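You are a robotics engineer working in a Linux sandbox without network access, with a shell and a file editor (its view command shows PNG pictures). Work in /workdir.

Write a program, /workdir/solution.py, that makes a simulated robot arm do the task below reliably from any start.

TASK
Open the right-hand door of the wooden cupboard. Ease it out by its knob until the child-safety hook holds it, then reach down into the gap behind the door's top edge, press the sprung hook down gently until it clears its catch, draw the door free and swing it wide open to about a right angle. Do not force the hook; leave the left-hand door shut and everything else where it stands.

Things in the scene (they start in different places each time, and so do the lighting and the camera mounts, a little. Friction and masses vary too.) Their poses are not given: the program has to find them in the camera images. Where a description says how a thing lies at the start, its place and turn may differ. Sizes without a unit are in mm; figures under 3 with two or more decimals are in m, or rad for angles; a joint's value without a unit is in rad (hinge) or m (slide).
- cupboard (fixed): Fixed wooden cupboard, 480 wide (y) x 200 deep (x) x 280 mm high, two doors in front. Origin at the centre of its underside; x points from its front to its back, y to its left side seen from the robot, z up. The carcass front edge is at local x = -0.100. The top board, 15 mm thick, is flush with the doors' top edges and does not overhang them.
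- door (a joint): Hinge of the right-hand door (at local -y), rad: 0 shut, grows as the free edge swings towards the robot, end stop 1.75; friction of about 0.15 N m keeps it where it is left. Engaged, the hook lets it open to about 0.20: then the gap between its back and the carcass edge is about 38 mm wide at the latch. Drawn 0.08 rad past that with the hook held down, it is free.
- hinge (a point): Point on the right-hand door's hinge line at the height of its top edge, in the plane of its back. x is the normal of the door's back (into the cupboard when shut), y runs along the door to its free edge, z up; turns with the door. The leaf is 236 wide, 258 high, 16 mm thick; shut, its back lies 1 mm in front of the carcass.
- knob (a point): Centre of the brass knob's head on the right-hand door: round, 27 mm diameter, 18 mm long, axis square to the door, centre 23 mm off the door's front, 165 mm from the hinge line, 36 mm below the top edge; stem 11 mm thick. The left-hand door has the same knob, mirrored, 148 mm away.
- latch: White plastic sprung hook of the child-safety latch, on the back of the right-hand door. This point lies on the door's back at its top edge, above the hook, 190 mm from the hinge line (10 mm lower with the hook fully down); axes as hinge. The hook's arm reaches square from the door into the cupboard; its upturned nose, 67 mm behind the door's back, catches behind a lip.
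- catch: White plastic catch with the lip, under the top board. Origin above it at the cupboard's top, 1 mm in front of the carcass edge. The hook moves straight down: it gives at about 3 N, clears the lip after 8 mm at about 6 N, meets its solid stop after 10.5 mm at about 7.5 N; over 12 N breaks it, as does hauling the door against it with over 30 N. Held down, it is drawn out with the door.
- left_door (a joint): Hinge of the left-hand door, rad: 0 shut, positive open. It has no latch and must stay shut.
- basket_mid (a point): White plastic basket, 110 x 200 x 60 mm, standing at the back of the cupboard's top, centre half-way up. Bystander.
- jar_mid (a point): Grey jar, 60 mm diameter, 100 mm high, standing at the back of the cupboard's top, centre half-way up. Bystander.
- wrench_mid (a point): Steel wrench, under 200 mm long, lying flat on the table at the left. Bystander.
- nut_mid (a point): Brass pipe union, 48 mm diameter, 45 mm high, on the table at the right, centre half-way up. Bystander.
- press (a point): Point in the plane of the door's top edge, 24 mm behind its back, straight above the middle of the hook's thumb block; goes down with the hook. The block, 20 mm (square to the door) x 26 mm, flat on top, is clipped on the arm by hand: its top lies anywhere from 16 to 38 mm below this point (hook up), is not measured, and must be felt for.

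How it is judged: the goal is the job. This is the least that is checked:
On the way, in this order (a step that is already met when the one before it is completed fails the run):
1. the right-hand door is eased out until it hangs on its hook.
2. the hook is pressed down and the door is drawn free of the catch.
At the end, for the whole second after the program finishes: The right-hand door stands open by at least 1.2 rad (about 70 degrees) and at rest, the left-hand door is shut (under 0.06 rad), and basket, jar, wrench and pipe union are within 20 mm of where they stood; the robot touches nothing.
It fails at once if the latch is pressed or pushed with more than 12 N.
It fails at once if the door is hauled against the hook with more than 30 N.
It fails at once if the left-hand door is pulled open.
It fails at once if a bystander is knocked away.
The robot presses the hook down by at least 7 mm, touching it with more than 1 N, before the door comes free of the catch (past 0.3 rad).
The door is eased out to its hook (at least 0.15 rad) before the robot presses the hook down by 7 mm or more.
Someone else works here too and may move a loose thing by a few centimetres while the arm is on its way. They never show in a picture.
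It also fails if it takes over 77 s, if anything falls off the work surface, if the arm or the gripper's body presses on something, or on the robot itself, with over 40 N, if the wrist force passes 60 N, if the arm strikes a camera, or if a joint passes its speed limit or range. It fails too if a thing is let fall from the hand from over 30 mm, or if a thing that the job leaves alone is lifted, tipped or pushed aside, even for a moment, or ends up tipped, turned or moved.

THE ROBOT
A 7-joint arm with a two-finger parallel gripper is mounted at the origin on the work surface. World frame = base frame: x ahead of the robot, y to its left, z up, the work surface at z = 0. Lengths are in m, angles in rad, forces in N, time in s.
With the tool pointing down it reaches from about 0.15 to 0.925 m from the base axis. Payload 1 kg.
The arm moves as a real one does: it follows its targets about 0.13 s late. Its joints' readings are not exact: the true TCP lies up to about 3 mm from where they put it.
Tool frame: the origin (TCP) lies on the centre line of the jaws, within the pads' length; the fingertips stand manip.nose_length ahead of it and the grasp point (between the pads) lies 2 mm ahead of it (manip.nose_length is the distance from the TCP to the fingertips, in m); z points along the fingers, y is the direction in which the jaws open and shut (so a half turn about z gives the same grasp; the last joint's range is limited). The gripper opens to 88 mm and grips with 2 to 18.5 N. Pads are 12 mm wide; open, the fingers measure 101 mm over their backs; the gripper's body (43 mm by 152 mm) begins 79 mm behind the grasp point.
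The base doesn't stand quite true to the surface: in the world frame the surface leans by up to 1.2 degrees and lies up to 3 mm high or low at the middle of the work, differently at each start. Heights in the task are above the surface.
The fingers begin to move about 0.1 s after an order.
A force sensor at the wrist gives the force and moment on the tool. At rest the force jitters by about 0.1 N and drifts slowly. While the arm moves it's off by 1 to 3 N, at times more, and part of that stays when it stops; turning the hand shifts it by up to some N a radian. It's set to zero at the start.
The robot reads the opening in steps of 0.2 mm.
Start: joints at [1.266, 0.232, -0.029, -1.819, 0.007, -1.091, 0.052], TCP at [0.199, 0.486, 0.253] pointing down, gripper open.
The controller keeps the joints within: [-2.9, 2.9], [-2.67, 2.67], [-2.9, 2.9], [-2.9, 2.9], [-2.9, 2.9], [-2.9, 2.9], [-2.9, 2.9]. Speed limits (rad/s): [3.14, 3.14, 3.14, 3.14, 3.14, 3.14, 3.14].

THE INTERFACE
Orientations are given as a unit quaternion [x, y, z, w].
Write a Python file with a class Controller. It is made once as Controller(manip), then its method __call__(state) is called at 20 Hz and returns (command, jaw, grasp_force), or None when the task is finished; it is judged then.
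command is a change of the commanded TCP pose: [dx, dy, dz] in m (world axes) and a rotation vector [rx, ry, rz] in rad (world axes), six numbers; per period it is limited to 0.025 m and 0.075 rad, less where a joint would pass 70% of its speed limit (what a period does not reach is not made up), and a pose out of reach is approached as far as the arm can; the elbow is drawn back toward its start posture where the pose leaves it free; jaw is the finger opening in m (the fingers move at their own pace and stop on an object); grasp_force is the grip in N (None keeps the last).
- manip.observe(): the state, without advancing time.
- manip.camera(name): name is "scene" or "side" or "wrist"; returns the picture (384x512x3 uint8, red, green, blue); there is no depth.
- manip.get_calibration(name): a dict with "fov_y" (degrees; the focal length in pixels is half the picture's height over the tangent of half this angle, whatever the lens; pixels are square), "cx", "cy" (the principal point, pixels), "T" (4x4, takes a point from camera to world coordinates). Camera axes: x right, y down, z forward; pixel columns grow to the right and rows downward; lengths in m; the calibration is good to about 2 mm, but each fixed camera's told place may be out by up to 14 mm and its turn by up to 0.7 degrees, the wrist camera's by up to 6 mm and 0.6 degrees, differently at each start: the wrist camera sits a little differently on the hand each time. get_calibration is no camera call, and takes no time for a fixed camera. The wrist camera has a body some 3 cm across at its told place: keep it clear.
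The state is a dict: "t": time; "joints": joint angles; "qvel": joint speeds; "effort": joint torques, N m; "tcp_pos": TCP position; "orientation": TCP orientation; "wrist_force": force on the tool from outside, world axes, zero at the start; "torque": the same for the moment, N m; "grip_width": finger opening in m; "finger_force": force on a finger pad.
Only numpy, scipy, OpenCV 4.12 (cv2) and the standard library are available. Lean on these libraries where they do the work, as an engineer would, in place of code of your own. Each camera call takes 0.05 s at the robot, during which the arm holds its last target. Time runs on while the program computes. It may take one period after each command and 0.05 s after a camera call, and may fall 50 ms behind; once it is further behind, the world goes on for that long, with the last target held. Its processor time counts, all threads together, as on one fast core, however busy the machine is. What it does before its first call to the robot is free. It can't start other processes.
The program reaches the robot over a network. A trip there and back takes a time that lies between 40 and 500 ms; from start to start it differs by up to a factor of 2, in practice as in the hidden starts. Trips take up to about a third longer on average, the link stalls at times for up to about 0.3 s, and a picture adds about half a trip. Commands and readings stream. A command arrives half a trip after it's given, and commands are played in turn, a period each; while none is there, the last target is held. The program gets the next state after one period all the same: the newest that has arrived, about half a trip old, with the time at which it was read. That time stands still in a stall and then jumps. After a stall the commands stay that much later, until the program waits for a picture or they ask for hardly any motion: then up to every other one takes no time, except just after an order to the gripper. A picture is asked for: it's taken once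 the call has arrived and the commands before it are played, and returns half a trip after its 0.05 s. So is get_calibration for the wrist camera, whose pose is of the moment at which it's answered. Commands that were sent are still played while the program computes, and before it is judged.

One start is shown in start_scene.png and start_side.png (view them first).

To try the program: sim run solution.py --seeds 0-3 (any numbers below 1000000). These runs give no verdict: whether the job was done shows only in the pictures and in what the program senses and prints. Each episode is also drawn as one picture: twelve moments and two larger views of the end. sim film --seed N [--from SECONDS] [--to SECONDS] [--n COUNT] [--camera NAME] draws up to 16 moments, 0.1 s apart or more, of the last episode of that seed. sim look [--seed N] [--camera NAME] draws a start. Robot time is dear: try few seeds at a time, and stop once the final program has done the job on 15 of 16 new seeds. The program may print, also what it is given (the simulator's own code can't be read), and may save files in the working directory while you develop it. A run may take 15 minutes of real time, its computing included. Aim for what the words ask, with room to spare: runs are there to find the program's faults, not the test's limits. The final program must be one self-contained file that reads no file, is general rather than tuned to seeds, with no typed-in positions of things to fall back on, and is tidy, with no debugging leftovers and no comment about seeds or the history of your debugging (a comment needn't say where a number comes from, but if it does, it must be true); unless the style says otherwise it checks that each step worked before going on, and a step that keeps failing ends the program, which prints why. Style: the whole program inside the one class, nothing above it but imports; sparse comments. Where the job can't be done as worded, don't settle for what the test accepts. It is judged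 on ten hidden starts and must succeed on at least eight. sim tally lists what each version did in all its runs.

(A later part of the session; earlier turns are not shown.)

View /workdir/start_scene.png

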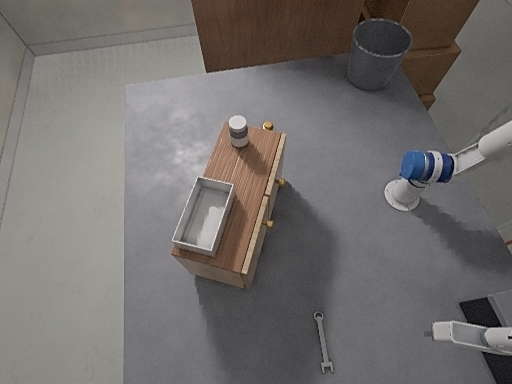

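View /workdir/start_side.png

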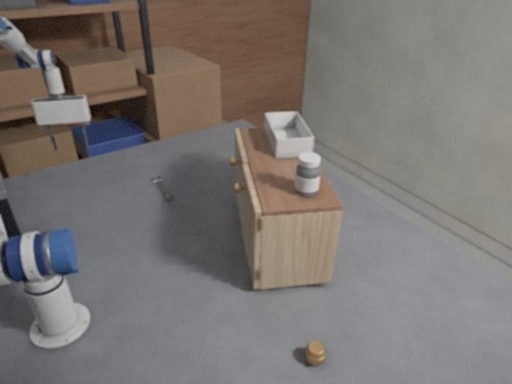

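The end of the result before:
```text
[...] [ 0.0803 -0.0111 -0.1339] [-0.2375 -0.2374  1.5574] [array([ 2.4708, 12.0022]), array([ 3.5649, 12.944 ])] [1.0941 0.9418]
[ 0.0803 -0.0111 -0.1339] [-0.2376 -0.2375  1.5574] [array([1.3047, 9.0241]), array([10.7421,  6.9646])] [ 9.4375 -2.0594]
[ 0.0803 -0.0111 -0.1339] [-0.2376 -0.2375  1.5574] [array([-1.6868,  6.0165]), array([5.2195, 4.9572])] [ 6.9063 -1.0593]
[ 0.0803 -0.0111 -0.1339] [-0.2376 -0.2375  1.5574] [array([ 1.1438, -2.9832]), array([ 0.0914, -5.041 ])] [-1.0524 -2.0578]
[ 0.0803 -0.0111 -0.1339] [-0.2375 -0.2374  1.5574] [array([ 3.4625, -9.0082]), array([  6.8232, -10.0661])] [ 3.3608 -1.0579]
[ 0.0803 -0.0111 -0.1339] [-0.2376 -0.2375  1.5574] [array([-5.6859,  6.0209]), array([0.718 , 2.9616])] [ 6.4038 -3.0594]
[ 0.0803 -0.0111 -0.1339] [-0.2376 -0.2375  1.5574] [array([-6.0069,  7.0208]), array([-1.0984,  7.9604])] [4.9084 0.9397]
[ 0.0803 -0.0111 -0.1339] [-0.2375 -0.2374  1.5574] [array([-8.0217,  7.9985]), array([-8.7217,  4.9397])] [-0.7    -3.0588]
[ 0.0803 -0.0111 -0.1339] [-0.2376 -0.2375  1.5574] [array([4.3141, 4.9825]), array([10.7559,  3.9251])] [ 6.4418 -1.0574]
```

```bash
cd /workdir; python3 -c "
import pickle,glob,cv2,numpy as np
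S=[pickle.load(open(f,'rb'))[1] for f in sorted(glob.glob('d/sv*'))]
cv2.imwrite('a.png',np.hstack([cv2.resize(s[i][0][:110,:,::-1],None,fx=.5,fy=9,interpolation=cv2.INTER_LINEAR) for s in S for i in (3,4)]))"
```

View /workdir/a.png

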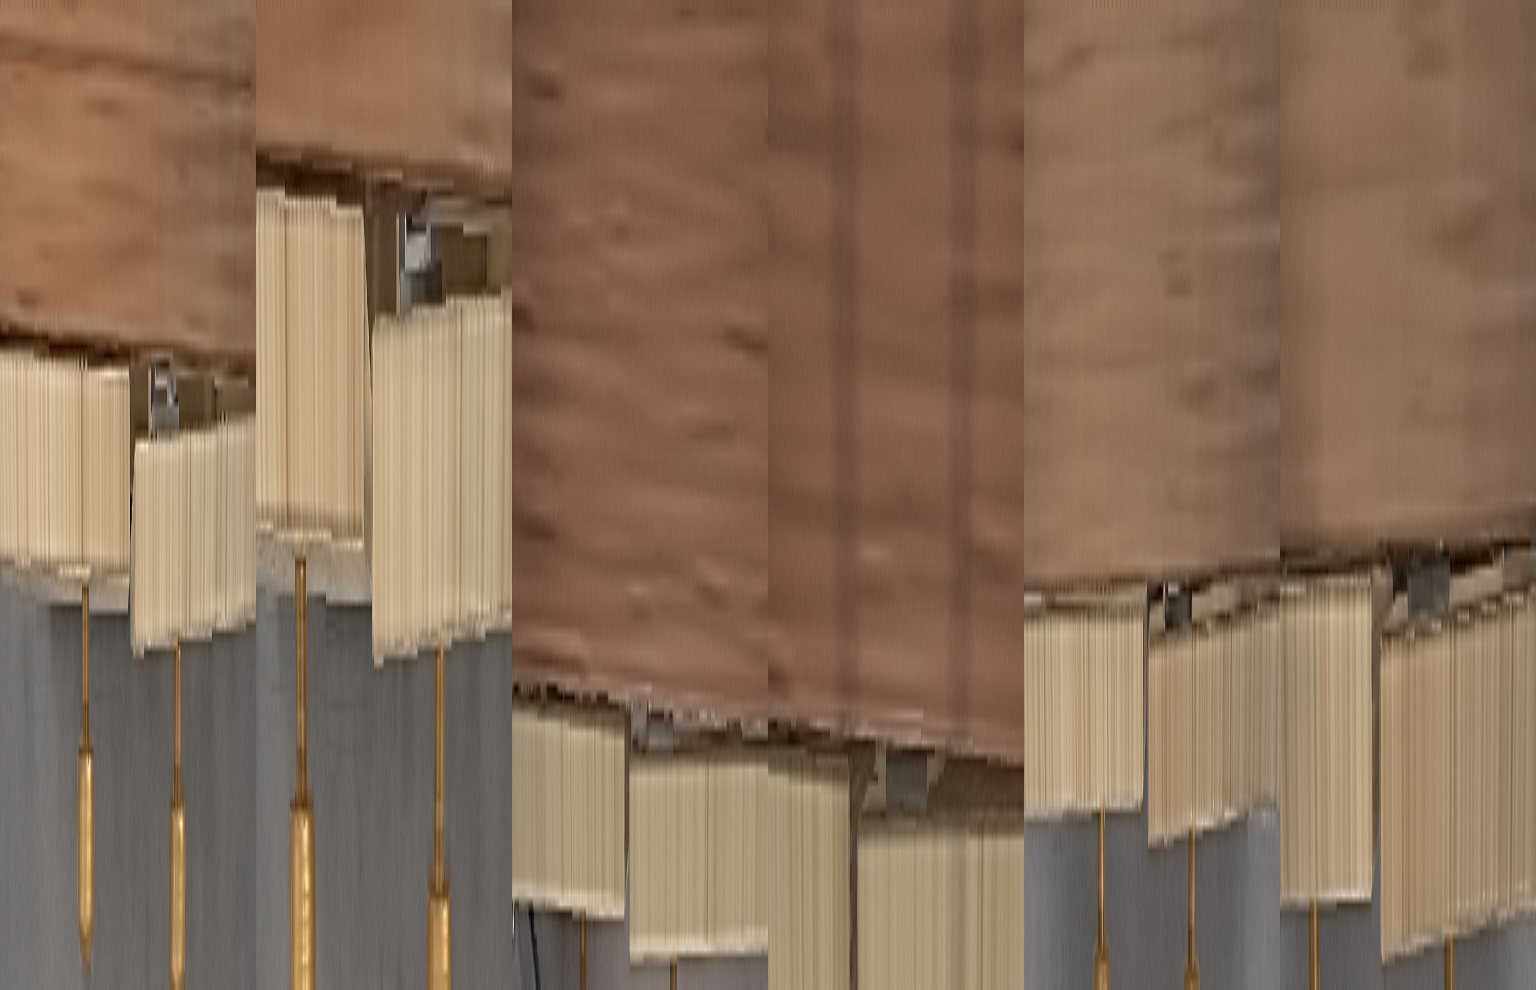

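```bash
cd /workdir; cat > solution.py <<'E'
import cv2
import numpy as np
from scipy import ndimage, optimize, stats
from scipy.spatial.transform import Rotation


class Controller:
    """Opens the child-locked right-hand door of the cupboard.

    Places are given in the hinge frame at some door angle: x out of the door's
    back, y along the door, z up from its top edge. Steps are generators that
    yield one command per period.
    """

    PERIOD = 0.05
    TOP = 0.280
    HINGE = (-0.101, -0.239, TOP)
    THICKNESS = 0.016
    KNOB = np.array([-0.039, 0.165, -0.036])
    KNOB_SPACING = 0.148
    KNOB_WIDTH = 0.027
    PRESS = (0.022, 0.190)
    BLOCK_DEPTHS = (0.016, 0.038)
    STROKE = 0.0093
    FREE_ANGLE = 0.40
    WIDE_ANGLE = np.pi / 2
    JAW_OPEN = 0.088
    PAD_TIPS = np.array([[0.006, -0.046, 0.012], [0.006, 0.046, 0.012]])
    HOVER = 0.035
    TRIES = 3

    class Failed(Exception):
        pass

    def __init__(self, manip):
        cv2.setNumThreads(1)
        self.manip = manip
        self.state = manip.observe()
        self.history = [self.state]
        self.pos = np.array(self.state["tcp_pos"])
        self.rot = Rotation.from_quat(self.state["orientation"])
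        self.jaw = self.JAW_OPEN
        self.grip = 8.0
        self.pad_sightings = []
        self.hinge, self.yaw, self.angle = None, None, 0.0
        self.job = self.run()

    def __call__(self, state):
        if state["t"] > self.state["t"]:
            self.history.append(state)
            self.state = state
        command = next(self.job, None)
        return None if command is None else (command, self.jaw, self.grip)

    # The job

    def run(self):
        try:
            yield from self.retry(self.find_cupboard)
            yield from self.approach()
            yield from self.retry(self.survey)
            yield from self.retry(self.ease_out)
            yield from self.retry(self.unhook)
            yield from self.retry(self.swing)
            print(f"The door stands open at {self.angle:.2f} rad.")
        except self.Failed as reason:
            print(f"Giving up: {reason}.")
        yield from self.wait(0.3)

    def retry(self, step):
        for _ in range(self.TRIES - 1):
            try:
                return (yield from step())
            except self.Failed as reason:
                print(f"Trying again: {reason}.")
        yield from step()

    def find_cupboard(self):
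        yield from self.wait(0.1)
        view = self.manip.camera("scene"), self.manip.get_calibration("scene")
        centre, self.yaw = self.match_top(view)
        self.hinge = centre + Rotation.from_euler("z", self.yaw).apply(self.HINGE)

    def approach(self):
        self.wrist_view()
        over = self.world((-0.05, 0.228, 0.13))
        yield from self.move(np.r_[self.pos[:2], over[2] - 0.02], self.rot, 0.3)
        yield from self.move(over, self.hand(0.0), 0.4)

    def survey(self):
        for _ in range(2):
            view = yield from self.look()
            self.fit_hinge(view)
            yield from self.go((-0.05, 0.228, 0.06), 0.0)
        self.angle = self.door_angle(view, self.knob_angle(view))

    def ease_out(self):
        x, y, z = self.KNOB
        grasp = (x, y, z + 0.002)
        self.jaw = 0.05
        yield from self.go((x, y, self.HOVER), self.angle)
        try:
            yield from self.lower(grasp, 0.05)
            yield from self.set_jaw(0.0, self.KNOB_WIDTH)
            yield from self.pull_to_hook(grasp)
            failure = None
        except self.Failed as reason:
            failure = reason
        yield from self.set_jaw(0.05, 0.05)
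        yield from self.withdraw()
        if failure:
            raise failure
        yield from self.measure_door()
        if self.angle < 0.17:
            raise self.Failed(f"the door came out only {self.angle:.2f} rad")

    def pull_to_hook(self, grasp):
        yield from self.arc(grasp, max(self.angle, 0.14), 0.02)
        yield from self.settle()
        rest = self.force(5)
        held = yield from self.arc(grasp, 0.28, 0.005, lambda: self.drag(rest) > 4.0)
        if not held:
            raise self.Failed("the hook was not felt holding the door")
        slack = self.bearing(self.state["tcp_pos"], grasp) - 0.004
        yield from self.arc(grasp, slack, 0.02)

    def unhook(self):
        x, y = self.PRESS
        self.jaw = 0.0
        yield from self.go((x, y, self.HOVER), self.angle)
        yield from self.set_jaw(0.0, 0.0)
        try:
            yield from self.press_and_draw()
            failure = self.Failed("the door is still on its hook")
        except self.Failed as reason:
            failure = reason
        yield from self.withdraw()
        yield from self.measure_door()
        if self.angle < 0.32:
            raise failure

    def press_and_draw(self):
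        x, y = self.PRESS
        high, low = self.manip.nose_length - np.array(self.BLOCK_DEPTHS)
        yield from self.lower((x, y, high + 0.006), 0.03)
        rest = self.force(5)

        def load():
            return (self.force(2) - rest)[2]

        touched = yield from self.creep((x, y, low - 0.007), 0.005, lambda: load() > 2.2)
        if not touched:
            raise self.Failed("the thumb block was not felt")
        free = next(s for s in reversed(self.history) if s["wrist_force"][2] - rest[2] < 1.5)
        goal = free["tcp_pos"][2] - self.STROKE - self.hinge[2]
        z = goal + 0.002
        for _ in range(2):
            yield from self.creep((x, y, z), 0.005, lambda: load() > 9.5)
            z += goal - self.local(self.state["tcp_pos"])[2]
        held = self.force(5)
        z = self.local(self.pos)[2]
        caught = yield from self.arc((x, y, z), self.FREE_ANGLE, 0.012, lambda: self.drag(held) > 5.0)
        if caught:
            raise self.Failed("the hook did not clear its catch")

    def swing(self):
        y, z = 0.14, self.manip.nose_length - 0.018
        self.jaw = 0.0
        yield from self.go((0.02, y, self.HOVER), self.angle)
        yield from self.set_jaw(0.0, 0.0)
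        yield from self.lower((0.02, y, z), 0.05)
        yield from self.go((0.007, y, z), self.angle, 0.03)
        yield from self.arc((0.007, y, z), self.WIDE_ANGLE, 0.06)
        yield from self.go((0.015, y, z), self.angle)
        yield from self.withdraw()
        yield from self.measure_door()
        if self.angle < 1.4:
            raise self.Failed(f"the door swung only to {self.angle:.2f} rad")

    def measure_door(self):
        yield from self.go((-0.045, 0.17, 0.06), self.angle)
        view = yield from self.look()
        self.angle = self.door_angle(view, self.knob_angle(view))

    # Geometry

    def world(self, point, angle=0.0):
        return point @ Rotation.from_euler("z", self.yaw + angle).as_matrix().T + self.hinge

    def local(self, point):
        return (point - self.hinge) @ Rotation.from_euler("z", self.yaw).as_matrix()

    def hand(self, angle):
        return Rotation.from_euler("xz", [np.pi, self.yaw + angle])

    def bearing(self, seen, point):
        """The door angle that brings a point of the door to a place in the world."""
        x, y, _ = self.local(seen)
        return np.arctan2(-x, y) - np.arctan2(-point[0], point[1])

    # Motion and touch

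    def force(self, samples):
        return np.mean([s["wrist_force"] for s in self.history[-samples:]], axis=0)

    def drag(self, rest):
        """How hard the door resists being opened."""
        return (self.force(2) - rest) @ self.rot.apply([1, 0, 0])

    def command(self, pos, rot):
        change = np.r_[pos - self.pos, (rot * self.rot.inv()).as_rotvec()]
        self.pos, self.rot = pos, rot
        return change

    def wait(self, seconds):
        for _ in range(round(seconds / self.PERIOD)):
            yield np.zeros(6)

    def settle(self, stop=None):
        """Holds until the delayed readings show the arm at rest at its target."""
        for count in range(40):
            if stop and stop():
                return True
            recent = np.array([s["tcp_pos"] for s in self.history[-5:]])
            near = np.linalg.norm(recent[-1] - self.pos) < 0.004
            if count >= 8 and near and np.ptp(recent, axis=0).max() < 0.00015:
                break
            yield np.zeros(6)
        return False

    def move(self, pos, rot, speed):
        start, start_rot = self.pos, self.rot
        turn = (rot * start_rot.inv()).as_rotvec()
        seconds = 1.5 * max(0.25, np.linalg.norm(pos - start) / speed, np.linalg.norm(turn) / 1.2)
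        for s in np.linspace(0, 1, int(seconds / self.PERIOD) + 2)[1:]:
            s = s * s * (3 - 2 * s)
            yield self.command(start + s * (pos - start), Rotation.from_rotvec(s * turn) * start_rot)

    def go(self, point, angle, speed=0.2):
        yield from self.move(self.world(point, angle), self.hand(angle), speed)

    def lower(self, point, speed):
        yield from self.go(point, self.angle, speed)
        yield from self.settle()

    def creep(self, point, speed, stop):
        """Moves in a straight line; returns whether `stop` ended the move."""
        goal = self.world(point, self.angle)
        count = int(np.linalg.norm(goal - self.pos) / (speed * self.PERIOD)) + 2
        for pos in np.linspace(self.pos, goal, count)[1:]:
            if stop():
                return True
            yield self.command(pos, self.rot)
        return (yield from self.settle(stop))

    def arc(self, point, goal, speed, stop=None):
        """Turns with the door about its hinge; returns whether `stop` ended the move."""
        count = int(abs(goal - self.angle) * np.hypot(*point[:2]) / (speed * self.PERIOD)) + 1
        shares = np.cumsum(np.convolve(np.ones(count), np.ones(min(count, 8))))
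        for angle in self.angle + (goal - self.angle) * shares / shares[-1]:
            if stop and stop():
                return True
            self.angle = angle
            yield self.command(self.world(point, angle), self.hand(angle))
        return False

    def withdraw(self):
        yield from self.move(np.r_[self.pos[:2], self.hinge[2] + self.HOVER], self.rot, 0.1)

    def set_jaw(self, order, expected):
        self.jaw = order
        for _ in range(60):
            widths = np.array([s["grip_width"] for s in self.history[-4:]])
            if abs(widths[-1] - expected) < 0.004 and np.ptp(widths) < 0.0005:
                return
            yield np.zeros(6)
        raise self.Failed(f"the jaws stand at {widths[-1] * 1000:.0f} mm, not {expected * 1000:.0f} mm")

    # Vision

    @staticmethod
    def project(calibration, points):
        pose = np.asarray(calibration["T"])
        rays = (points - pose[:3, 3]) @ pose[:3, :3]
        focal = 192 / np.tan(np.radians(calibration["fov_y"]) / 2)
        return rays[..., :2] / rays[..., 2:] * focal + [calibration["cx"], calibration["cy"]]

    @staticmethod
    def pose(position, rotation):
        matrix = np.eye(4)
        matrix[:3, :3], matrix[:3, 3] = rotation.as_matrix(), position
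        return matrix

    @staticmethod
    def grid(xs, ys, z):
        return np.stack(np.broadcast_arrays(xs[:, None], ys[None, :], z), axis=-1)

    def tint(self, view, points, against):
        """Excess of red over another colour channel at world points; NaN out of view."""
        picture, calibration = view
        colour = cv2.GaussianBlur(picture.astype(np.float32), (0, 0), 0.8)
        red, other = colour[..., 0], colour[..., against]
        pixels = self.project(calibration, points)
        return ndimage.map_coordinates((red - other) / (red + other + 10),
                                       [pixels[..., 1], pixels[..., 0]], order=1, cval=np.nan)

    def match_top(self, view):
        """Rough centre and turn of the cupboard, from its reddish top."""
        cell = 0.005
        plane = self.grid(np.arange(0.1, 1.2, cell), np.arange(-0.7, 0.7, cell), self.TOP)
        red = self.tint(view, plane, 1)
        red = np.nan_to_num(np.clip((red - np.nanpercentile(red, 35)) / 0.1, 0, 1) - 0.3)
        span = np.arange(-60, 61) * cell
        offsets = self.grid(span, span, 0.0)
        matches = []
        for yaw in np.radians(np.arange(-60, 61, 2)):
            x, y, _ = np.moveaxis(offsets @ Rotation.from_euler("z", yaw).as_matrix(), -1, 0)
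            outside = np.maximum(abs(x + 0.008) - 0.108, abs(y) - 0.24)
            # The back of the top counts less: things stand on it.
            kernel = np.select([outside > 0.03, outside > 0, x > -0.02], [0, -1, 0.5], 1)
            score = cv2.filter2D(red, -1, kernel / kernel[kernel > 0].sum(), borderType=cv2.BORDER_CONSTANT)
            matches.append((score.max(), score.argmax(), yaw))
        score, index, yaw = max(matches)
        if score < 0.25:
            raise self.Failed("the cupboard is not seen")
        return plane.reshape(-1, 3)[index] * [1, 1, 0], yaw

    def look(self):
        yield from self.settle()
        return self.wrist_view()

    def wrist_view(self):
        """A wrist picture, its calibration corrected by where the open pads appear."""
        picture = self.manip.camera("wrist")
        told = self.manip.get_calibration("wrist")
        pads = Rotation.from_quat(self.state["orientation"]).apply(self.PAD_TIPS) + self.state["tcp_pos"]
        if self.state["grip_width"] > self.JAW_OPEN - 0.0005:
            tips = [self.pad_tip(picture, pixel) for pixel in self.project(told, pads)]
            self.pad_sightings.append(tips)
        seen = np.median(self.pad_sightings, axis=0)

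        def shifted(error):
            return {**told, "T": told["T"] @ self.pose(0.003 * error[:3], Rotation.from_rotvec(0.005 * error[3:]))}

        def misfit(error):
            return np.r_[(self.project(shifted(error), pads) - seen).ravel() / 0.7, error]

        return picture, shifted(optimize.least_squares(misfit, np.zeros(6)).x)

    @staticmethod
    def pad_tip(picture, expected):
        left, top = expected.astype(int) - [40, 30]
        window = picture[top:top + 80, left:left + 80].mean(axis=2)
        window = cv2.GaussianBlur(window, (0, 0), 0.7)
        labels, count = ndimage.label(window < 0.5 * np.median(window))
        if not count:
            return expected
        rows, columns = np.nonzero(labels == np.bincount(labels[labels > 0]).argmax())
        return np.array([left + columns[rows <= rows.min() + 2].mean(), top + rows.min() - 0.5])

    def find_knobs(self, view):
        """World centres of the brass patches that have the size of a knob's head."""
        xs, ys = np.arange(-0.13, 0.05, 0.0005), np.arange(0.05, 0.43, 0.0005)
        warm = self.tint(view, self.world(self.grid(xs, ys, self.KNOB[2]), self.angle), 2)
        brass = ndimage.binary_fill_holes(warm > np.nanpercentile(warm, 20) + 0.14)
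        disc = cv2.getStructuringElement(cv2.MORPH_ELLIPSE, (31, 31))
        heads = cv2.morphologyEx(brass.astype(np.uint8), cv2.MORPH_OPEN, np.ones((3, 35), np.uint8))
        _, _, boxes, centres = cv2.connectedComponentsWithStats(heads)
        return [self.world((xs[0] + row * 0.0005, ys[0] + column * 0.0005, self.KNOB[2]), self.angle)
                for (_, _, width, length, _), (column, row) in zip(boxes * 0.0005, centres)
                if 0.022 < width < 0.037 and 0.012 < length < 0.030]

    def fit_hinge(self, view):
        """Places the hinge frame by the two knobs and the shut left-hand door."""
        knobs = sorted(self.find_knobs(view), key=lambda knob: self.local(knob)[1])
        pairs = [(a, b) for i, a in enumerate(knobs) for b in knobs[i + 1:]
                 if abs(np.linalg.norm(b - a) - self.KNOB_SPACING) < 0.012]
        if len(pairs) != 1:
            raise self.Failed("the two knobs are not seen")
        right, left = pairs[0]
        eye = view[1]["T"][:3, 3]
        for _ in range(3):
            spacing = np.linalg.norm(self.world(self.KNOB + [0, self.KNOB_SPACING, 0]) - self.world(self.KNOB, self.angle))
            scale = spacing / np.linalg.norm(left - right)
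            right, left = eye + scale * (right - eye), eye + scale * (left - eye)
            self.hinge = self.hinge + left - self.world(self.KNOB + [0, self.KNOB_SPACING, 0])
            slope, offset = self.front_edge(view, 0.0, 0.25, 0.40)
            self.hinge = self.world((offset + self.THICKNESS, 0, 0))
            self.yaw -= np.arctan(slope)
            self.angle = self.door_angle(view, self.bearing(right, self.KNOB))

    def knob_angle(self, view):
        radius = np.hypot(*self.KNOB[:2])
        angles = [self.bearing(knob, self.KNOB) for knob in self.find_knobs(view)
                  if abs(np.hypot(*self.local(knob)[:2]) - radius) < 0.012]
        return min(angles, key=lambda angle: abs(angle - self.angle), default=self.angle)

    def door_angle(self, view, guess):
        slope, offset = self.front_edge(view, guess, 0.10, 0.23)
        y = self.PRESS[1]
        return self.bearing(self.world((offset + slope * y, y, 0), guess), (-self.THICKNESS, y))

    def front_edge(self, view, angle, start, end):
        """The line x = offset + slope * y where a door's top shows against the table."""
        xs = np.arange(-0.012, 0.010, 0.00025) - self.THICKNESS
        ys = np.arange(start, end, 0.002)
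        warm = self.tint(view, self.world(self.grid(xs, ys, 0.0), angle), 2)
        rise = np.nan_to_num(warm[8:] - warm[:-8])
        rise = ndimage.gaussian_filter1d(rise, 2, axis=0)
        clear = (rise.max(axis=0) > 0.04) & np.isfinite(warm).all(axis=0)
        edge, ys = xs[4:-4][rise.argmax(axis=0)][clear], ys[clear]
        if len(ys) >= 20:
            slope, offset = stats.siegelslopes(edge, ys)
            on_line = abs(edge - offset - slope * ys) < 0.001
            if on_line.sum() >= 18:
                return np.polyfit(ys[on_line], edge[on_line], 1)
        raise self.Failed("the door's top edge is not seen")
E
cat > wrap.txt <<'E'

import pickle,time
np.set_printoptions(precision=4,suppress=True,linewidth=160)
Base=Controller
class Controller(Base):
    def __init__(s,m):
        s.L=[];s.V=[];s.marks=[];super().__init__(m)
    def retry(s,step):
        s.marks.append((step.__name__,s.state['t']))
        yield from super().retry(step)
        print(step.__name__,'t=%.1f'%s.state['t'],s.hinge,'yaw %.4f ang %.4f'%(s.yaw,s.angle))
    def wrist_view(s):
        v=super().wrist_view();s.V.append((v,s.state,s.hinge,s.yaw,s.angle));return v
    def fit_hinge(s,v):
        super().fit_hinge(v);print(' fit',s.hinge,'%.4f %.4f'%(s.yaw,s.angle))
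    def __call__(s,st):
        r=super().__call__(st);s.L.append((st,s.pos,s.angle))
        if r is None:
            n='d/run_%d.pkl'%(time.time_ns()//10**6%10**8);print(n,'padspread',np.ptp(s.pad_sightings,axis=0).ravel())
            pickle.dump(dict(L=s.L,V=s.V,marks=s.marks,hinge=s.hinge,yaw=s.yaw),open(n,'wb'))
        return r
E
cat > dev.sh <<'E'
cat solution.py wrap.txt > dev.py; sim run dev.py --seeds $1 | tee last.log
E
python3 -c "import matplotlib" ; sh dev.sh 1
```

```text
seed 1: ran (47.08 s, 0.38 s of it while the program computed)
  peaks (forces smoothed over 0.04 s; joint_speed as a share of its limit): {'wrist_N': 10.64, 'joint_speed': 0.19}
  printed:
    find_cupboard t=0.1 [ 0.6559 -0.0244  0.28  ] yaw 0.3840 ang 0.0000
     fit [ 0.643 -0.034  0.283] 0.3670 -0.0061
     fit [ 0.6441 -0.0333  0.2825] 0.3691 0.0007
    survey t=6.7 [ 0.6441 -0.0333  0.2825] yaw 0.3691 ang 0.0007
    ease_out t=18.8 [ 0.6441 -0.0333  0.2825] yaw 0.3691 ang 0.1832
    unhook t=36.2 [ 0.6441 -0.0333  0.2825] yaw 0.3691 ang 0.4065
    swing t=45.1 [ 0.6441 -0.0333  0.2825] yaw 0.3691 ang 1.5459
    The door stands open at 1.55 rad.
    d/run_16110910.pkl padspread [0.6522 0.     0.4821 0.    ]
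seed 1 drawn, picture: /workdir/pics/film_14_1.png
1 run
Traceback (most recent call last):
  File "<string>", line 1, in <module>
    import matplotlib
ModuleNotFoundError: No module named 'matplotlib'
```

View /workdir/pics/film_14_1.png

```bash
cd /workdir; cat > tr.py <<'E'
import pickle,sys,numpy as np,cv2
from scipy.spatial.transform import Rotation as R
D=pickle.load(open(sys.argv[1],'rb'));a,b,k=map(float,sys.argv[2:5])
Ri=R.from_euler('z',-D['yaw'])
for st,p,ang in D['L'][::int(k)]:
    if a<=st['t']<=b:
        r=R.from_euler('z',-D['yaw']-ang)
        print('%.2f a%.3f'%(st['t'],ang),'pos %6.1f %6.1f %6.2f'%tuple(1e3*Ri.apply(st['tcp_pos']-D['hinge'])),'err %5.1f %5.1f %5.2f'%tuple(1e3*r.apply(st['tcp_pos']-p)),'F %5.1f %5.1f %5.1f'%tuple(r.apply(st['wrist_force'])),'w %.1f'%(1e3*st['grip_width']))
E
cat > vw.py <<'E'
import pickle,sys,numpy as np,cv2,re
fs=sys.argv[1:] or re.findall(r'd/run_\d+.pkl',open('last.log').read())
rows=[]
for f in fs:
    V=pickle.load(open(f,'rb'))['V'];ims=[v[0][0][...,::-1] for v in V[2:6]]
    while len(ims)<4: ims.append(V[0][0][0]*0)
    rows.append(np.hstack(ims))
cv2.imwrite('a.png',np.vstack(rows))
E
python3 tr.py d/run_16110910.pkl 8 35 4; python3 vw.py
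```

View /workdir/a.png

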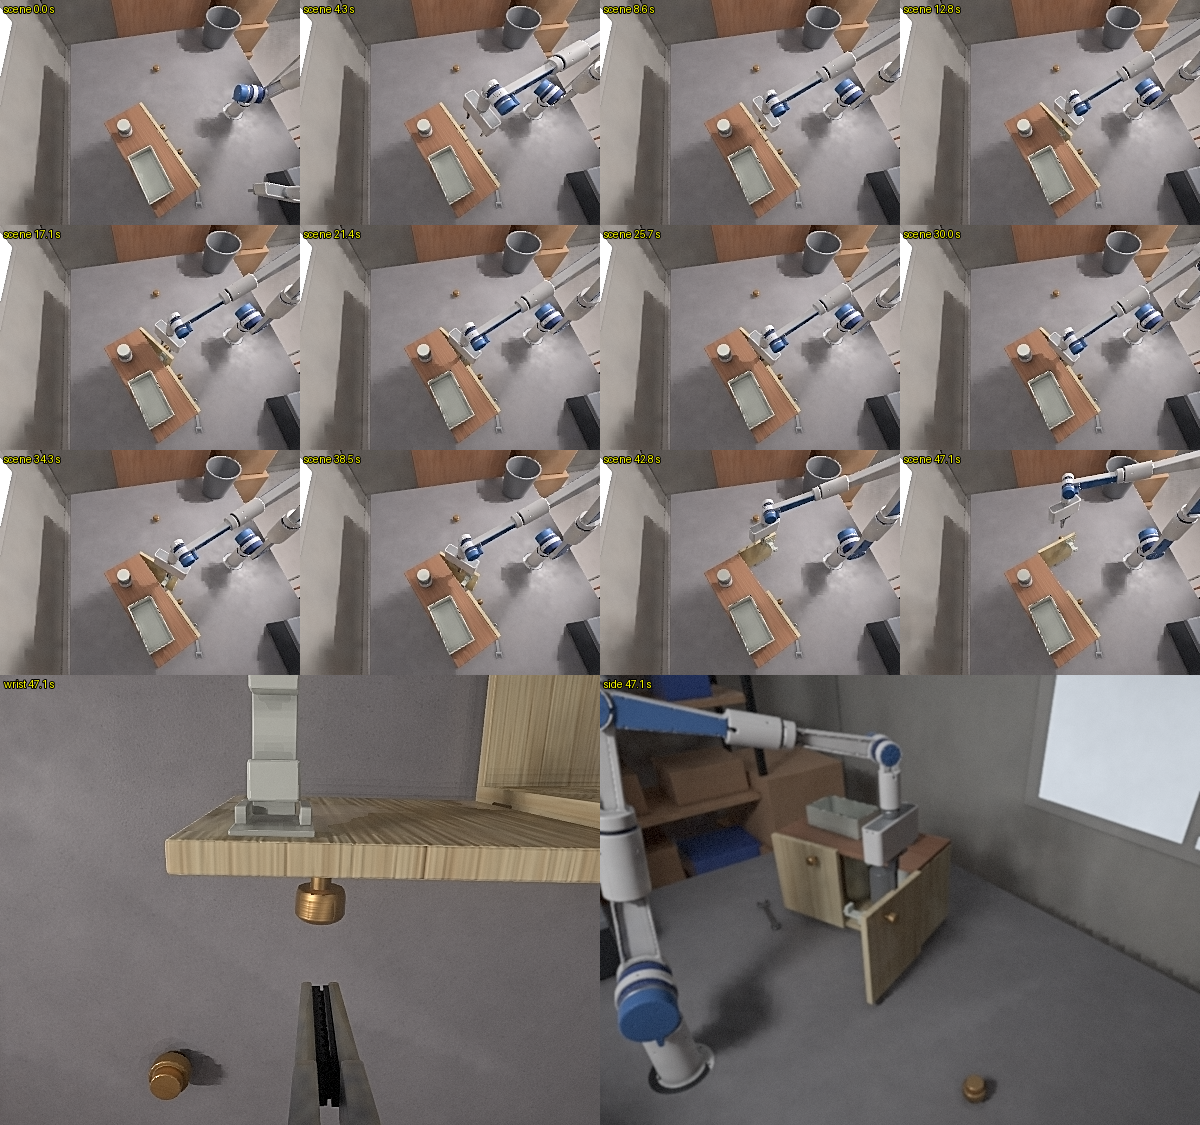

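```text
8.16 a0.001 pos  -38.6  165.3  17.36 err   0.5   0.3 11.95 F  -3.0   0.4   0.0 w 50.0
8.36 a0.001 pos  -38.7  165.3   8.03 err   0.4   0.3 12.44 F  -3.5   0.4  -0.0 w 50.0
8.56 a0.001 pos  -38.7  165.3  -1.76 err   0.4   0.3 12.12 F  -3.4   0.6  -0.0 w 50.0
8.76 a0.001 pos  -38.7  165.3 -11.32 err   0.4   0.3 10.96 F  -3.1   0.4   0.0 w 50.0
8.96 a0.001 pos  -38.7  165.3 -19.94 err   0.4   0.3  8.95 F  -3.5   0.6  -0.1 w 50.0
9.16 a0.001 pos  -38.7  165.3 -26.91 err   0.4   0.3  6.08 F  -3.3   0.4   0.2 w 50.0
9.36 a0.001 pos  -38.7  165.3 -31.52 err   0.4   0.3  2.48 F  -3.4   0.5   0.1 w 50.0
9.56 a0.001 pos  -38.7  165.3 -33.16 err   0.4   0.3  0.84 F  -3.2   0.5   0.2 w 50.0
9.76 a0.001 pos  -38.7  165.3 -33.51 err   0.4   0.3  0.49 F  -3.3   0.5   0.2 w 50.0
9.96 a0.001 pos  -38.7  165.3 -33.83 err   0.4   0.3  0.17 F  -3.4   0.5   0.2 w 50.0
10.15 a0.001 pos  -38.7  165.3 -34.02 err   0.4   0.3 -0.02 F  -3.3   0.5   0.2 w 50.0
10.36 a0.001 pos  -38.7  165.3 -33.50 err   0.4   0.3  0.50 F  -3.3   0.5   0.1 w 50.0
10.56 a0.001 pos  -38.7  165.3 -33.32 err   0.4   0.3  0.68 F  -3.3   0.4   0.0 w 50.0
10.76 a0.001 pos  -38.7  165.3 -33.29 err   0.4   0.3  0.71 F  -3.4   0.5   0.0 w 50.0
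10.96 a0.001 pos  -38.7  164.6 -33.26 err   0.5  -0.4  0.74 F  -2.7  -5.6  -1.0 w 26.7
11.16 a0.003 pos  -38.6  164.5 -33.27 err   0.8  -0.4  0.73 F  -2.8  -0.8  -0.6 w 26.4
11.37 a0.016 pos  -38.7  164.5 -33.25 err   2.9   0.1  0.75 F  -1.6  -1.6  -1.3 w 26.4
11.56 a0.038 pos  -40.5  164.1 -33.23 err   4.8   0.5  0.77 F  -1.5  -2.3  -1.4 w 26.4
11.76 a0.062 pos  -44.0  163.2 -33.17 err   5.2   0.6  0.83 F  -1.1  -3.0  -1.6 w 26.4
11.97 a0.085 pos  -47.9  162.1 -33.10 err   5.0   0.5  0.90 F  -0.9  -3.9  -1.6 w 26.4
12.16 a0.108 pos  -51.4  161.0 -33.05 err   5.3   0.6  0.95 F  -0.7  -4.0  -1.7 w 26.4
12.35 a0.129 pos  -54.9  159.8 -32.99 err   5.1   0.6  1.01 F  -0.6  -4.3  -1.6 w 26.4
12.56 a0.139 pos  -58.5  158.5 -32.93 err   3.1   0.1  1.07 F  -0.5  -4.2  -1.3 w 26.4
12.75 a0.140 pos  -60.5  157.8 -32.90 err   1.1  -0.3  1.10 F  -0.8  -4.2  -1.3 w 26.4
12.96 a0.140 pos  -60.9  157.6 -32.89 err   0.6  -0.4  1.11 F  -0.5  -4.2  -1.4 w 26.4
13.16 a0.141 pos  -60.9  157.6 -32.89 err   0.8  -0.4  1.11 F  -0.6  -4.2  -1.4 w 26.4
13.36 a0.145 pos  -61.0  157.6 -32.89 err   1.5  -0.3  1.11 F  -0.5  -4.3  -1.3 w 26.4
13.56 a0.151 pos  -61.6  157.3 -32.89 err   1.8  -0.2  1.11 F  -0.5  -4.0  -1.2 w 26.4
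13.76 a0.157 pos  -62.4  157.0 -32.87 err   1.9  -0.2  1.13 F  -0.4  -4.2  -1.4 w 26.4
13.96 a0.163 pos  -63.3  156.6 -32.86 err   1.9  -0.2  1.14 F  -0.5  -4.0  -1.5 w 26.4
14.16 a0.169 pos  -64.2  156.3 -32.84 err   1.9  -0.2  1.16 F  -0.3  -4.1  -1.3 w 26.4
14.36 a0.175 pos  -65.1  155.9 -32.83 err   2.0  -0.2  1.17 F  -0.6  -4.2  -1.4 w 26.4
14.56 a0.181 pos  -66.0  155.5 -32.81 err   2.0  -0.1  1.19 F  -0.4  -4.1  -1.5 w 26.4
14.76 a0.186 pos  -66.9  155.1 -32.79 err   2.0  -0.2  1.21 F  -0.2  -4.2  -1.5 w 26.4
14.96 a0.192 pos  -67.8  154.8 -32.78 err   2.0  -0.1  1.22 F  -0.5  -4.3  -1.5 w 26.4
15.16 a0.198 pos  -68.0  154.7 -32.76 err   2.7   0.0  1.24 F   1.2  -4.4  -2.5 w 26.4
15.37 a0.204 pos  -68.2  154.6 -32.74 err   3.5   0.2  1.26 F   2.7  -4.8  -3.5 w 26.4
15.53 a0.204 pos  -68.4  154.6 -32.72 err   3.3   0.2  1.28 F   3.9  -4.8  -4.4 w 26.4
15.76 a0.187 pos  -68.5  154.6 -32.70 err   0.4  -0.4  1.30 F   4.9  -5.0  -5.1 w 26.6
15.96 a0.180 pos  -68.4  154.6 -32.71 err  -0.6  -0.7  1.29 F   3.0  -5.6  -4.5 w 26.6
16.16 a0.180 pos  -68.1  154.7 -32.77 err  -0.2  -0.6  1.23 F  -0.1  -5.5  -2.5 w 26.4
16.36 a0.180 pos  -68.7  157.6 -32.98 err  -0.3   2.3  1.02 F  -2.6   0.7  -0.1 w 46.7
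16.56 a0.180 pos  -68.1  157.7 -33.47 err   0.3   2.3  0.53 F  -2.6   0.6  -0.2 w 50.0
16.76 a0.180 pos  -67.7  156.4 -33.38 err   0.4   1.0 -5.94 F  -2.6   0.6   0.1 w 50.0
16.96 a0.180 pos  -67.6  156.0 -31.94 err   0.5   0.6 -20.35 F  -2.5   0.5   0.0 w 50.0
17.16 a0.180 pos  -67.5  155.9 -19.83 err   0.6   0.5 -27.68 F  -2.2   0.8  -0.1 w 50.0
17.36 a0.180 pos  -67.4  155.8  -0.95 err   0.6   0.4 -26.08 F  -2.7   0.2  -0.7 w 50.0
17.56 a0.180 pos  -67.6  155.3  17.96 err   0.4  -0.1 -16.58 F  -2.3   0.8  -0.3 w 50.0
17.76 a0.180 pos  -67.5  155.3  31.58 err   2.3  -1.7 -11.33 F  -2.5   0.8   0.1 w 50.0
17.96 a0.180 pos  -68.5  155.8  37.42 err   5.2  -4.2 -21.50 F  -2.4   0.7  -0.5 w 50.0
18.16 a0.180 pos  -72.4  157.2  52.73 err   2.0  -2.4 -7.27 F  -2.5   0.6   0.1 w 50.0
18.36 a0.180 pos  -74.2  158.9  60.72 err   0.5  -0.4  0.72 F  -2.6   0.6   0.0 w 50.0
18.56 a0.180 pos  -74.5  159.4  60.73 err   0.3   0.2  0.73 F  -2.7   0.5  -0.1 w 50.0
18.76 a0.180 pos  -74.5  159.6  60.72 err   0.4   0.3  0.72 F  -2.6   0.4  -0.0 w 50.0
19.26 a0.183 pos  -74.2  159.7  60.95 err -16.6  -4.7  7.43 F  -2.7   0.3  -0.2 w 50.0
19.46 a0.183 pos  -62.0  165.5  56.72 err -35.6 -10.8 15.24 F  -2.8   0.1   0.2 w 23.6
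19.67 a0.183 pos  -33.2  180.7  44.09 err -21.7  -6.3  9.09 F  -3.4   0.8   0.2 w 0.7
19.86 a0.183 pos  -14.8  190.4  35.93 err  -1.9  -0.1  1.30 F  -2.4   0.5  -0.3 w 0.5
20.06 a0.183 pos  -12.8  191.3  35.61 err   0.3   0.4  3.64 F  -2.7   0.7   0.0 w 0.5
20.27 a0.183 pos  -11.6  191.6  34.61 err   1.5   0.5  7.20 F  -2.3   0.6  -0.0 w 0.5
20.46 a0.183 pos  -12.1  191.7  29.71 err   1.0   0.7  7.97 F  -2.3   0.4  -0.3 w 0.5
20.66 a0.183 pos  -12.4  191.3  23.96 err   0.6   0.4  8.17 F  -2.8   0.4   0.1 w 0.5
20.86 a0.183 pos  -12.5  191.2  17.94 err   0.5   0.3  7.62 F  -2.7   0.4  -0.0 w 0.5
21.05 a0.183 pos  -12.6  191.2  12.53 err   0.4   0.3  6.37 F  -2.5   0.5   0.1 w 0.5
21.26 a0.183 pos  -12.6  191.1   7.81 err   0.4   0.2  3.72 F  -2.5   0.7  -0.1 w 0.5
21.46 a0.183 pos  -12.6  191.1   5.22 err   0.4   0.2  1.22 F  -2.6   0.7   0.2 w 0.5
21.66 a0.183 pos  -12.6  191.1   4.80 err   0.5   0.2  0.80 F  -2.5   0.7   0.1 w 0.5
21.86 a0.183 pos  -12.6  191.1   4.76 err   0.5   0.2  1.51 F  -2.5   0.7   0.2 w 0.5
22.06 a0.183 pos  -12.6  191.1   4.23 err   0.5   0.2  1.98 F  -2.5   0.6   0.0 w 0.5
22.26 a0.183 pos  -12.6  191.1   3.19 err   0.4   0.2  1.94 F  -2.3   0.6   0.1 w 0.5
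22.46 a0.183 pos  -12.6  191.1   2.21 err   0.4   0.2  1.96 F  -2.5   0.5   0.1 w 0.5
22.67 a0.183 pos  -12.6  191.1   1.17 err   0.4   0.2  1.92 F  -2.5   0.6   0.2 w 0.5
22.86 a0.183 pos  -12.6  191.1   0.21 err   0.4   0.2  1.96 F  -2.3   0.7   0.3 w 0.5
23.06 a0.183 pos  -12.6  191.1  -0.78 err   0.4   0.2  1.97 F  -2.5   0.8   0.2 w 0.5
23.26 a0.183 pos  -12.6  191.1  -1.78 err   0.4   0.2  1.97 F  -2.4   0.7   0.1 w 0.5
23.46 a0.183 pos  -12.6  191.1  -2.79 err   0.4   0.2  1.96 F  -2.5   0.7   0.2 w 0.5
23.65 a0.183 pos  -12.6  191.1  -3.74 err   0.4   0.2  2.01 F  -2.6   0.7   0.2 w 0.5
23.86 a0.183 pos  -12.6  191.1  -4.79 err   0.4   0.2  1.96 F  -2.5   0.7   0.2 w 0.5
24.06 a0.183 pos  -12.6  191.1  -5.79 err   0.4   0.2  1.96 F  -2.5   0.7  -0.0 w 0.5
24.26 a0.183 pos  -12.6  191.1  -6.78 err   0.4   0.2  1.97 F  -2.5   0.6   0.2 w 0.5
24.47 a0.183 pos  -12.6  191.1  -7.83 err   0.4   0.2  1.92 F  -2.6   0.6   0.1 w 0.5
24.66 a0.183 pos  -12.6  191.1  -8.78 err   0.4   0.2  1.97 F  -2.5   0.7  -0.1 w 0.5
24.86 a0.183 pos  -12.6  191.1  -9.79 err   0.4   0.2  1.96 F  -2.5   0.5   0.2 w 0.5
25.06 a0.183 pos  -12.6  191.1 -10.79 err   0.4   0.2  1.96 F  -2.5   0.6   0.0 w 0.5
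25.26 a0.183 pos  -12.6  191.1 -11.79 err   0.4   0.2  1.96 F  -2.4   0.6   0.2 w 0.5
25.46 a0.183 pos  -12.6  191.1 -12.78 err   0.4   0.2  1.97 F  -2.5   0.6   0.1 w 0.5
25.66 a0.183 pos  -12.6  191.1 -13.79 err   0.4   0.2  1.96 F  -2.5   0.6   0.1 w 0.5
25.86 a0.183 pos  -12.6  191.1 -14.79 err   0.4   0.2  1.96 F  -2.4   0.7   0.1 w 0.5
26.06 a0.183 pos  -12.6  191.1 -15.78 err   0.4   0.2  1.97 F  -2.2   0.3   0.1 w 0.5
26.26 a0.183 pos  -12.6  191.1 -16.78 err   0.4   0.2  1.97 F  -2.4   0.5  -0.0 w 0.5
26.45 a0.183 pos  -12.6  191.1 -17.74 err   0.4   0.2  2.01 F  -2.6   0.6  -0.0 w 0.5
26.65 a0.183 pos  -12.6  191.1 -18.74 err   0.4   0.2  2.01 F  -2.5   0.5   0.2 w 0.5
26.80 a0.183 pos  -12.6  191.1 -19.50 err   0.4   0.2  2.25 F  -2.7   0.5   0.2 w 0.5
27.06 a0.183 pos  -12.6  191.1 -20.34 err   0.5   0.2  2.41 F  -2.8   0.8   0.7 w 0.5
27.26 a0.183 pos  -12.4  191.1 -20.57 err   0.7   0.2  3.18 F  -3.3   0.9   2.5 w 0.5
27.46 a0.183 pos  -12.3  191.2 -21.85 err   0.7   0.2  2.88 F  -3.3   1.0   2.9 w 0.5
27.66 a0.183 pos  -12.4  191.2 -22.95 err   0.7   0.2  2.76 F  -3.3   1.0   3.4 w 0.5
27.86 a0.183 pos  -12.4  191.2 -23.99 err   0.6   0.2  2.71 F  -3.1   1.1   4.0 w 0.5
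28.06 a0.183 pos  -12.4  191.2 -24.99 err   0.6   0.2  2.69 F  -3.1   1.2   4.4 w 0.5
28.26 a0.183 pos  -12.4  191.2 -25.99 err   0.6   0.2  1.68 F  -3.2   1.2   4.8 w 0.5
28.46 a0.183 pos  -12.4  191.2 -26.68 err   0.6   0.2  0.99 F  -3.1   1.1   5.0 w 0.5
28.66 a0.183 pos  -12.5  191.2 -26.79 err   0.6   0.2  1.12 F  -2.9   1.0   5.0 w 0.5
28.86 a0.183 pos  -12.5  191.2 -26.93 err   0.6   0.2  1.94 F  -2.9   1.1   5.2 w 0.5
29.06 a0.183 pos  -12.5  191.2 -27.70 err   0.6   0.2  2.14 F  -3.0   1.2   5.4 w 0.5
29.26 a0.183 pos  -12.4  191.2 -28.51 err   0.6   0.2  2.05 F  -3.1   1.3   5.7 w 0.5
29.46 a0.183 pos  -12.3  191.2 -29.21 err   0.7   0.2  1.35 F  -3.0   1.3   6.2 w 0.5
29.66 a0.184 pos  -12.3  191.2 -29.27 err   0.8   0.2  1.29 F  -3.0   1.3   6.2 w 0.5
29.86 a0.189 pos  -12.3  191.2 -29.27 err   1.9   0.1  1.29 F  -3.0   1.4   6.3 w 0.5
30.06 a0.200 pos  -12.3  191.2 -29.74 err   4.0  -0.2  0.82 F  -2.0   1.1   6.5 w 0.5
30.26 a0.213 pos  -13.6  191.2 -30.10 err   5.0  -0.3  0.46 F  -1.7   0.3   6.5 w 0.5
30.46 a0.225 pos  -16.0  191.0 -30.06 err   5.0  -0.3  0.50 F  -1.3   0.4   6.3 w 0.5
30.66 a0.237 pos  -18.5  190.7 -30.07 err   4.9  -0.3  0.49 F  -1.4   1.0   6.5 w 0.5
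30.86 a0.250 pos  -20.9  190.4 -30.08 err   4.8  -0.3  0.48 F  -1.3   1.3   6.6 w 0.5
31.06 a0.262 pos  -23.3  190.2 -30.07 err   4.8  -0.3  0.49 F  -1.3   1.3   6.4 w 0.5
31.26 a0.275 pos  -25.6  189.9 -30.07 err   4.8  -0.3  0.49 F  -1.2   1.3   6.6 w 0.5
31.46 a0.287 pos  -27.9  189.5 -30.07 err   4.8  -0.3  0.49 F  -1.2   1.3   6.7 w 0.5
31.66 a0.299 pos  -30.3  189.2 -30.06 err   4.8  -0.3  0.50 F  -1.1   1.1   6.4 w 0.5
31.86 a0.312 pos  -32.6  188.8 -30.06 err   4.9  -0.3  0.50 F  -1.3   1.3   6.6 w 0.5
32.06 a0.324 pos  -34.9  188.4 -30.04 err   4.9  -0.3  0.52 F  -1.0   1.0   6.5 w 0.5
32.26 a0.337 pos  -37.1  187.9 -30.02 err   5.0  -0.3  0.54 F  -1.2   0.9   6.6 w 0.5
32.46 a0.349 pos  -39.4  187.5 -30.00 err   5.1  -0.3  0.56 F  -1.0   0.7   6.7 w 0.5
32.66 a0.361 pos  -41.6  187.1 -29.97 err   5.2  -0.3  0.59 F  -1.1   0.1   6.6 w 0.5
32.85 a0.374 pos  -43.6  186.6 -29.94 err   5.5  -0.4  0.62 F  -1.0  -0.2   6.7 w 0.5
33.06 a0.386 pos  -46.0  186.0 -29.94 err   5.4  -0.4  0.62 F  -1.2   0.0   6.7 w 0.5
33.26 a0.396 pos  -48.3  185.4 -29.93 err   5.0  -0.3  0.63 F  -0.8  -0.2   7.0 w 0.5
33.46 a0.400 pos  -50.3  184.9 -29.92 err   3.6  -0.1  0.64 F  -0.8  -0.0   6.6 w 0.5
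33.66 a0.400 pos  -51.4  184.6 -29.91 err   2.6  -0.0 -6.17 F  -0.8   0.4   6.6 w 0.5
33.86 a0.400 pos  -53.0  184.1 -26.95 err   0.9   0.2 -19.47 F  -0.7  -0.1   5.0 w 0.5
34.07 a0.400 pos  -55.3  184.3 -13.81 err  -1.2   1.3 -25.73 F  -2.0   0.2  -0.3 w 0.5
34.27 a0.400 pos  -53.9  184.2   7.42 err   0.0   0.7 -20.76 F  -1.9   0.9   0.0 w 0.5
34.46 a0.400 pos  -53.4  184.1  24.94 err   0.5   0.3 -10.06 F  -1.6   0.6  -0.0 w 0.5
34.66 a0.400 pos  -53.3  184.0  34.56 err  17.9   5.5 -6.92 F  -1.5   0.4   0.2 w 0.5
34.86 a0.400 pos  -61.9  176.7  40.59 err  39.4  11.6 -12.93 F  -1.7   0.1  -0.4 w 0.5
```

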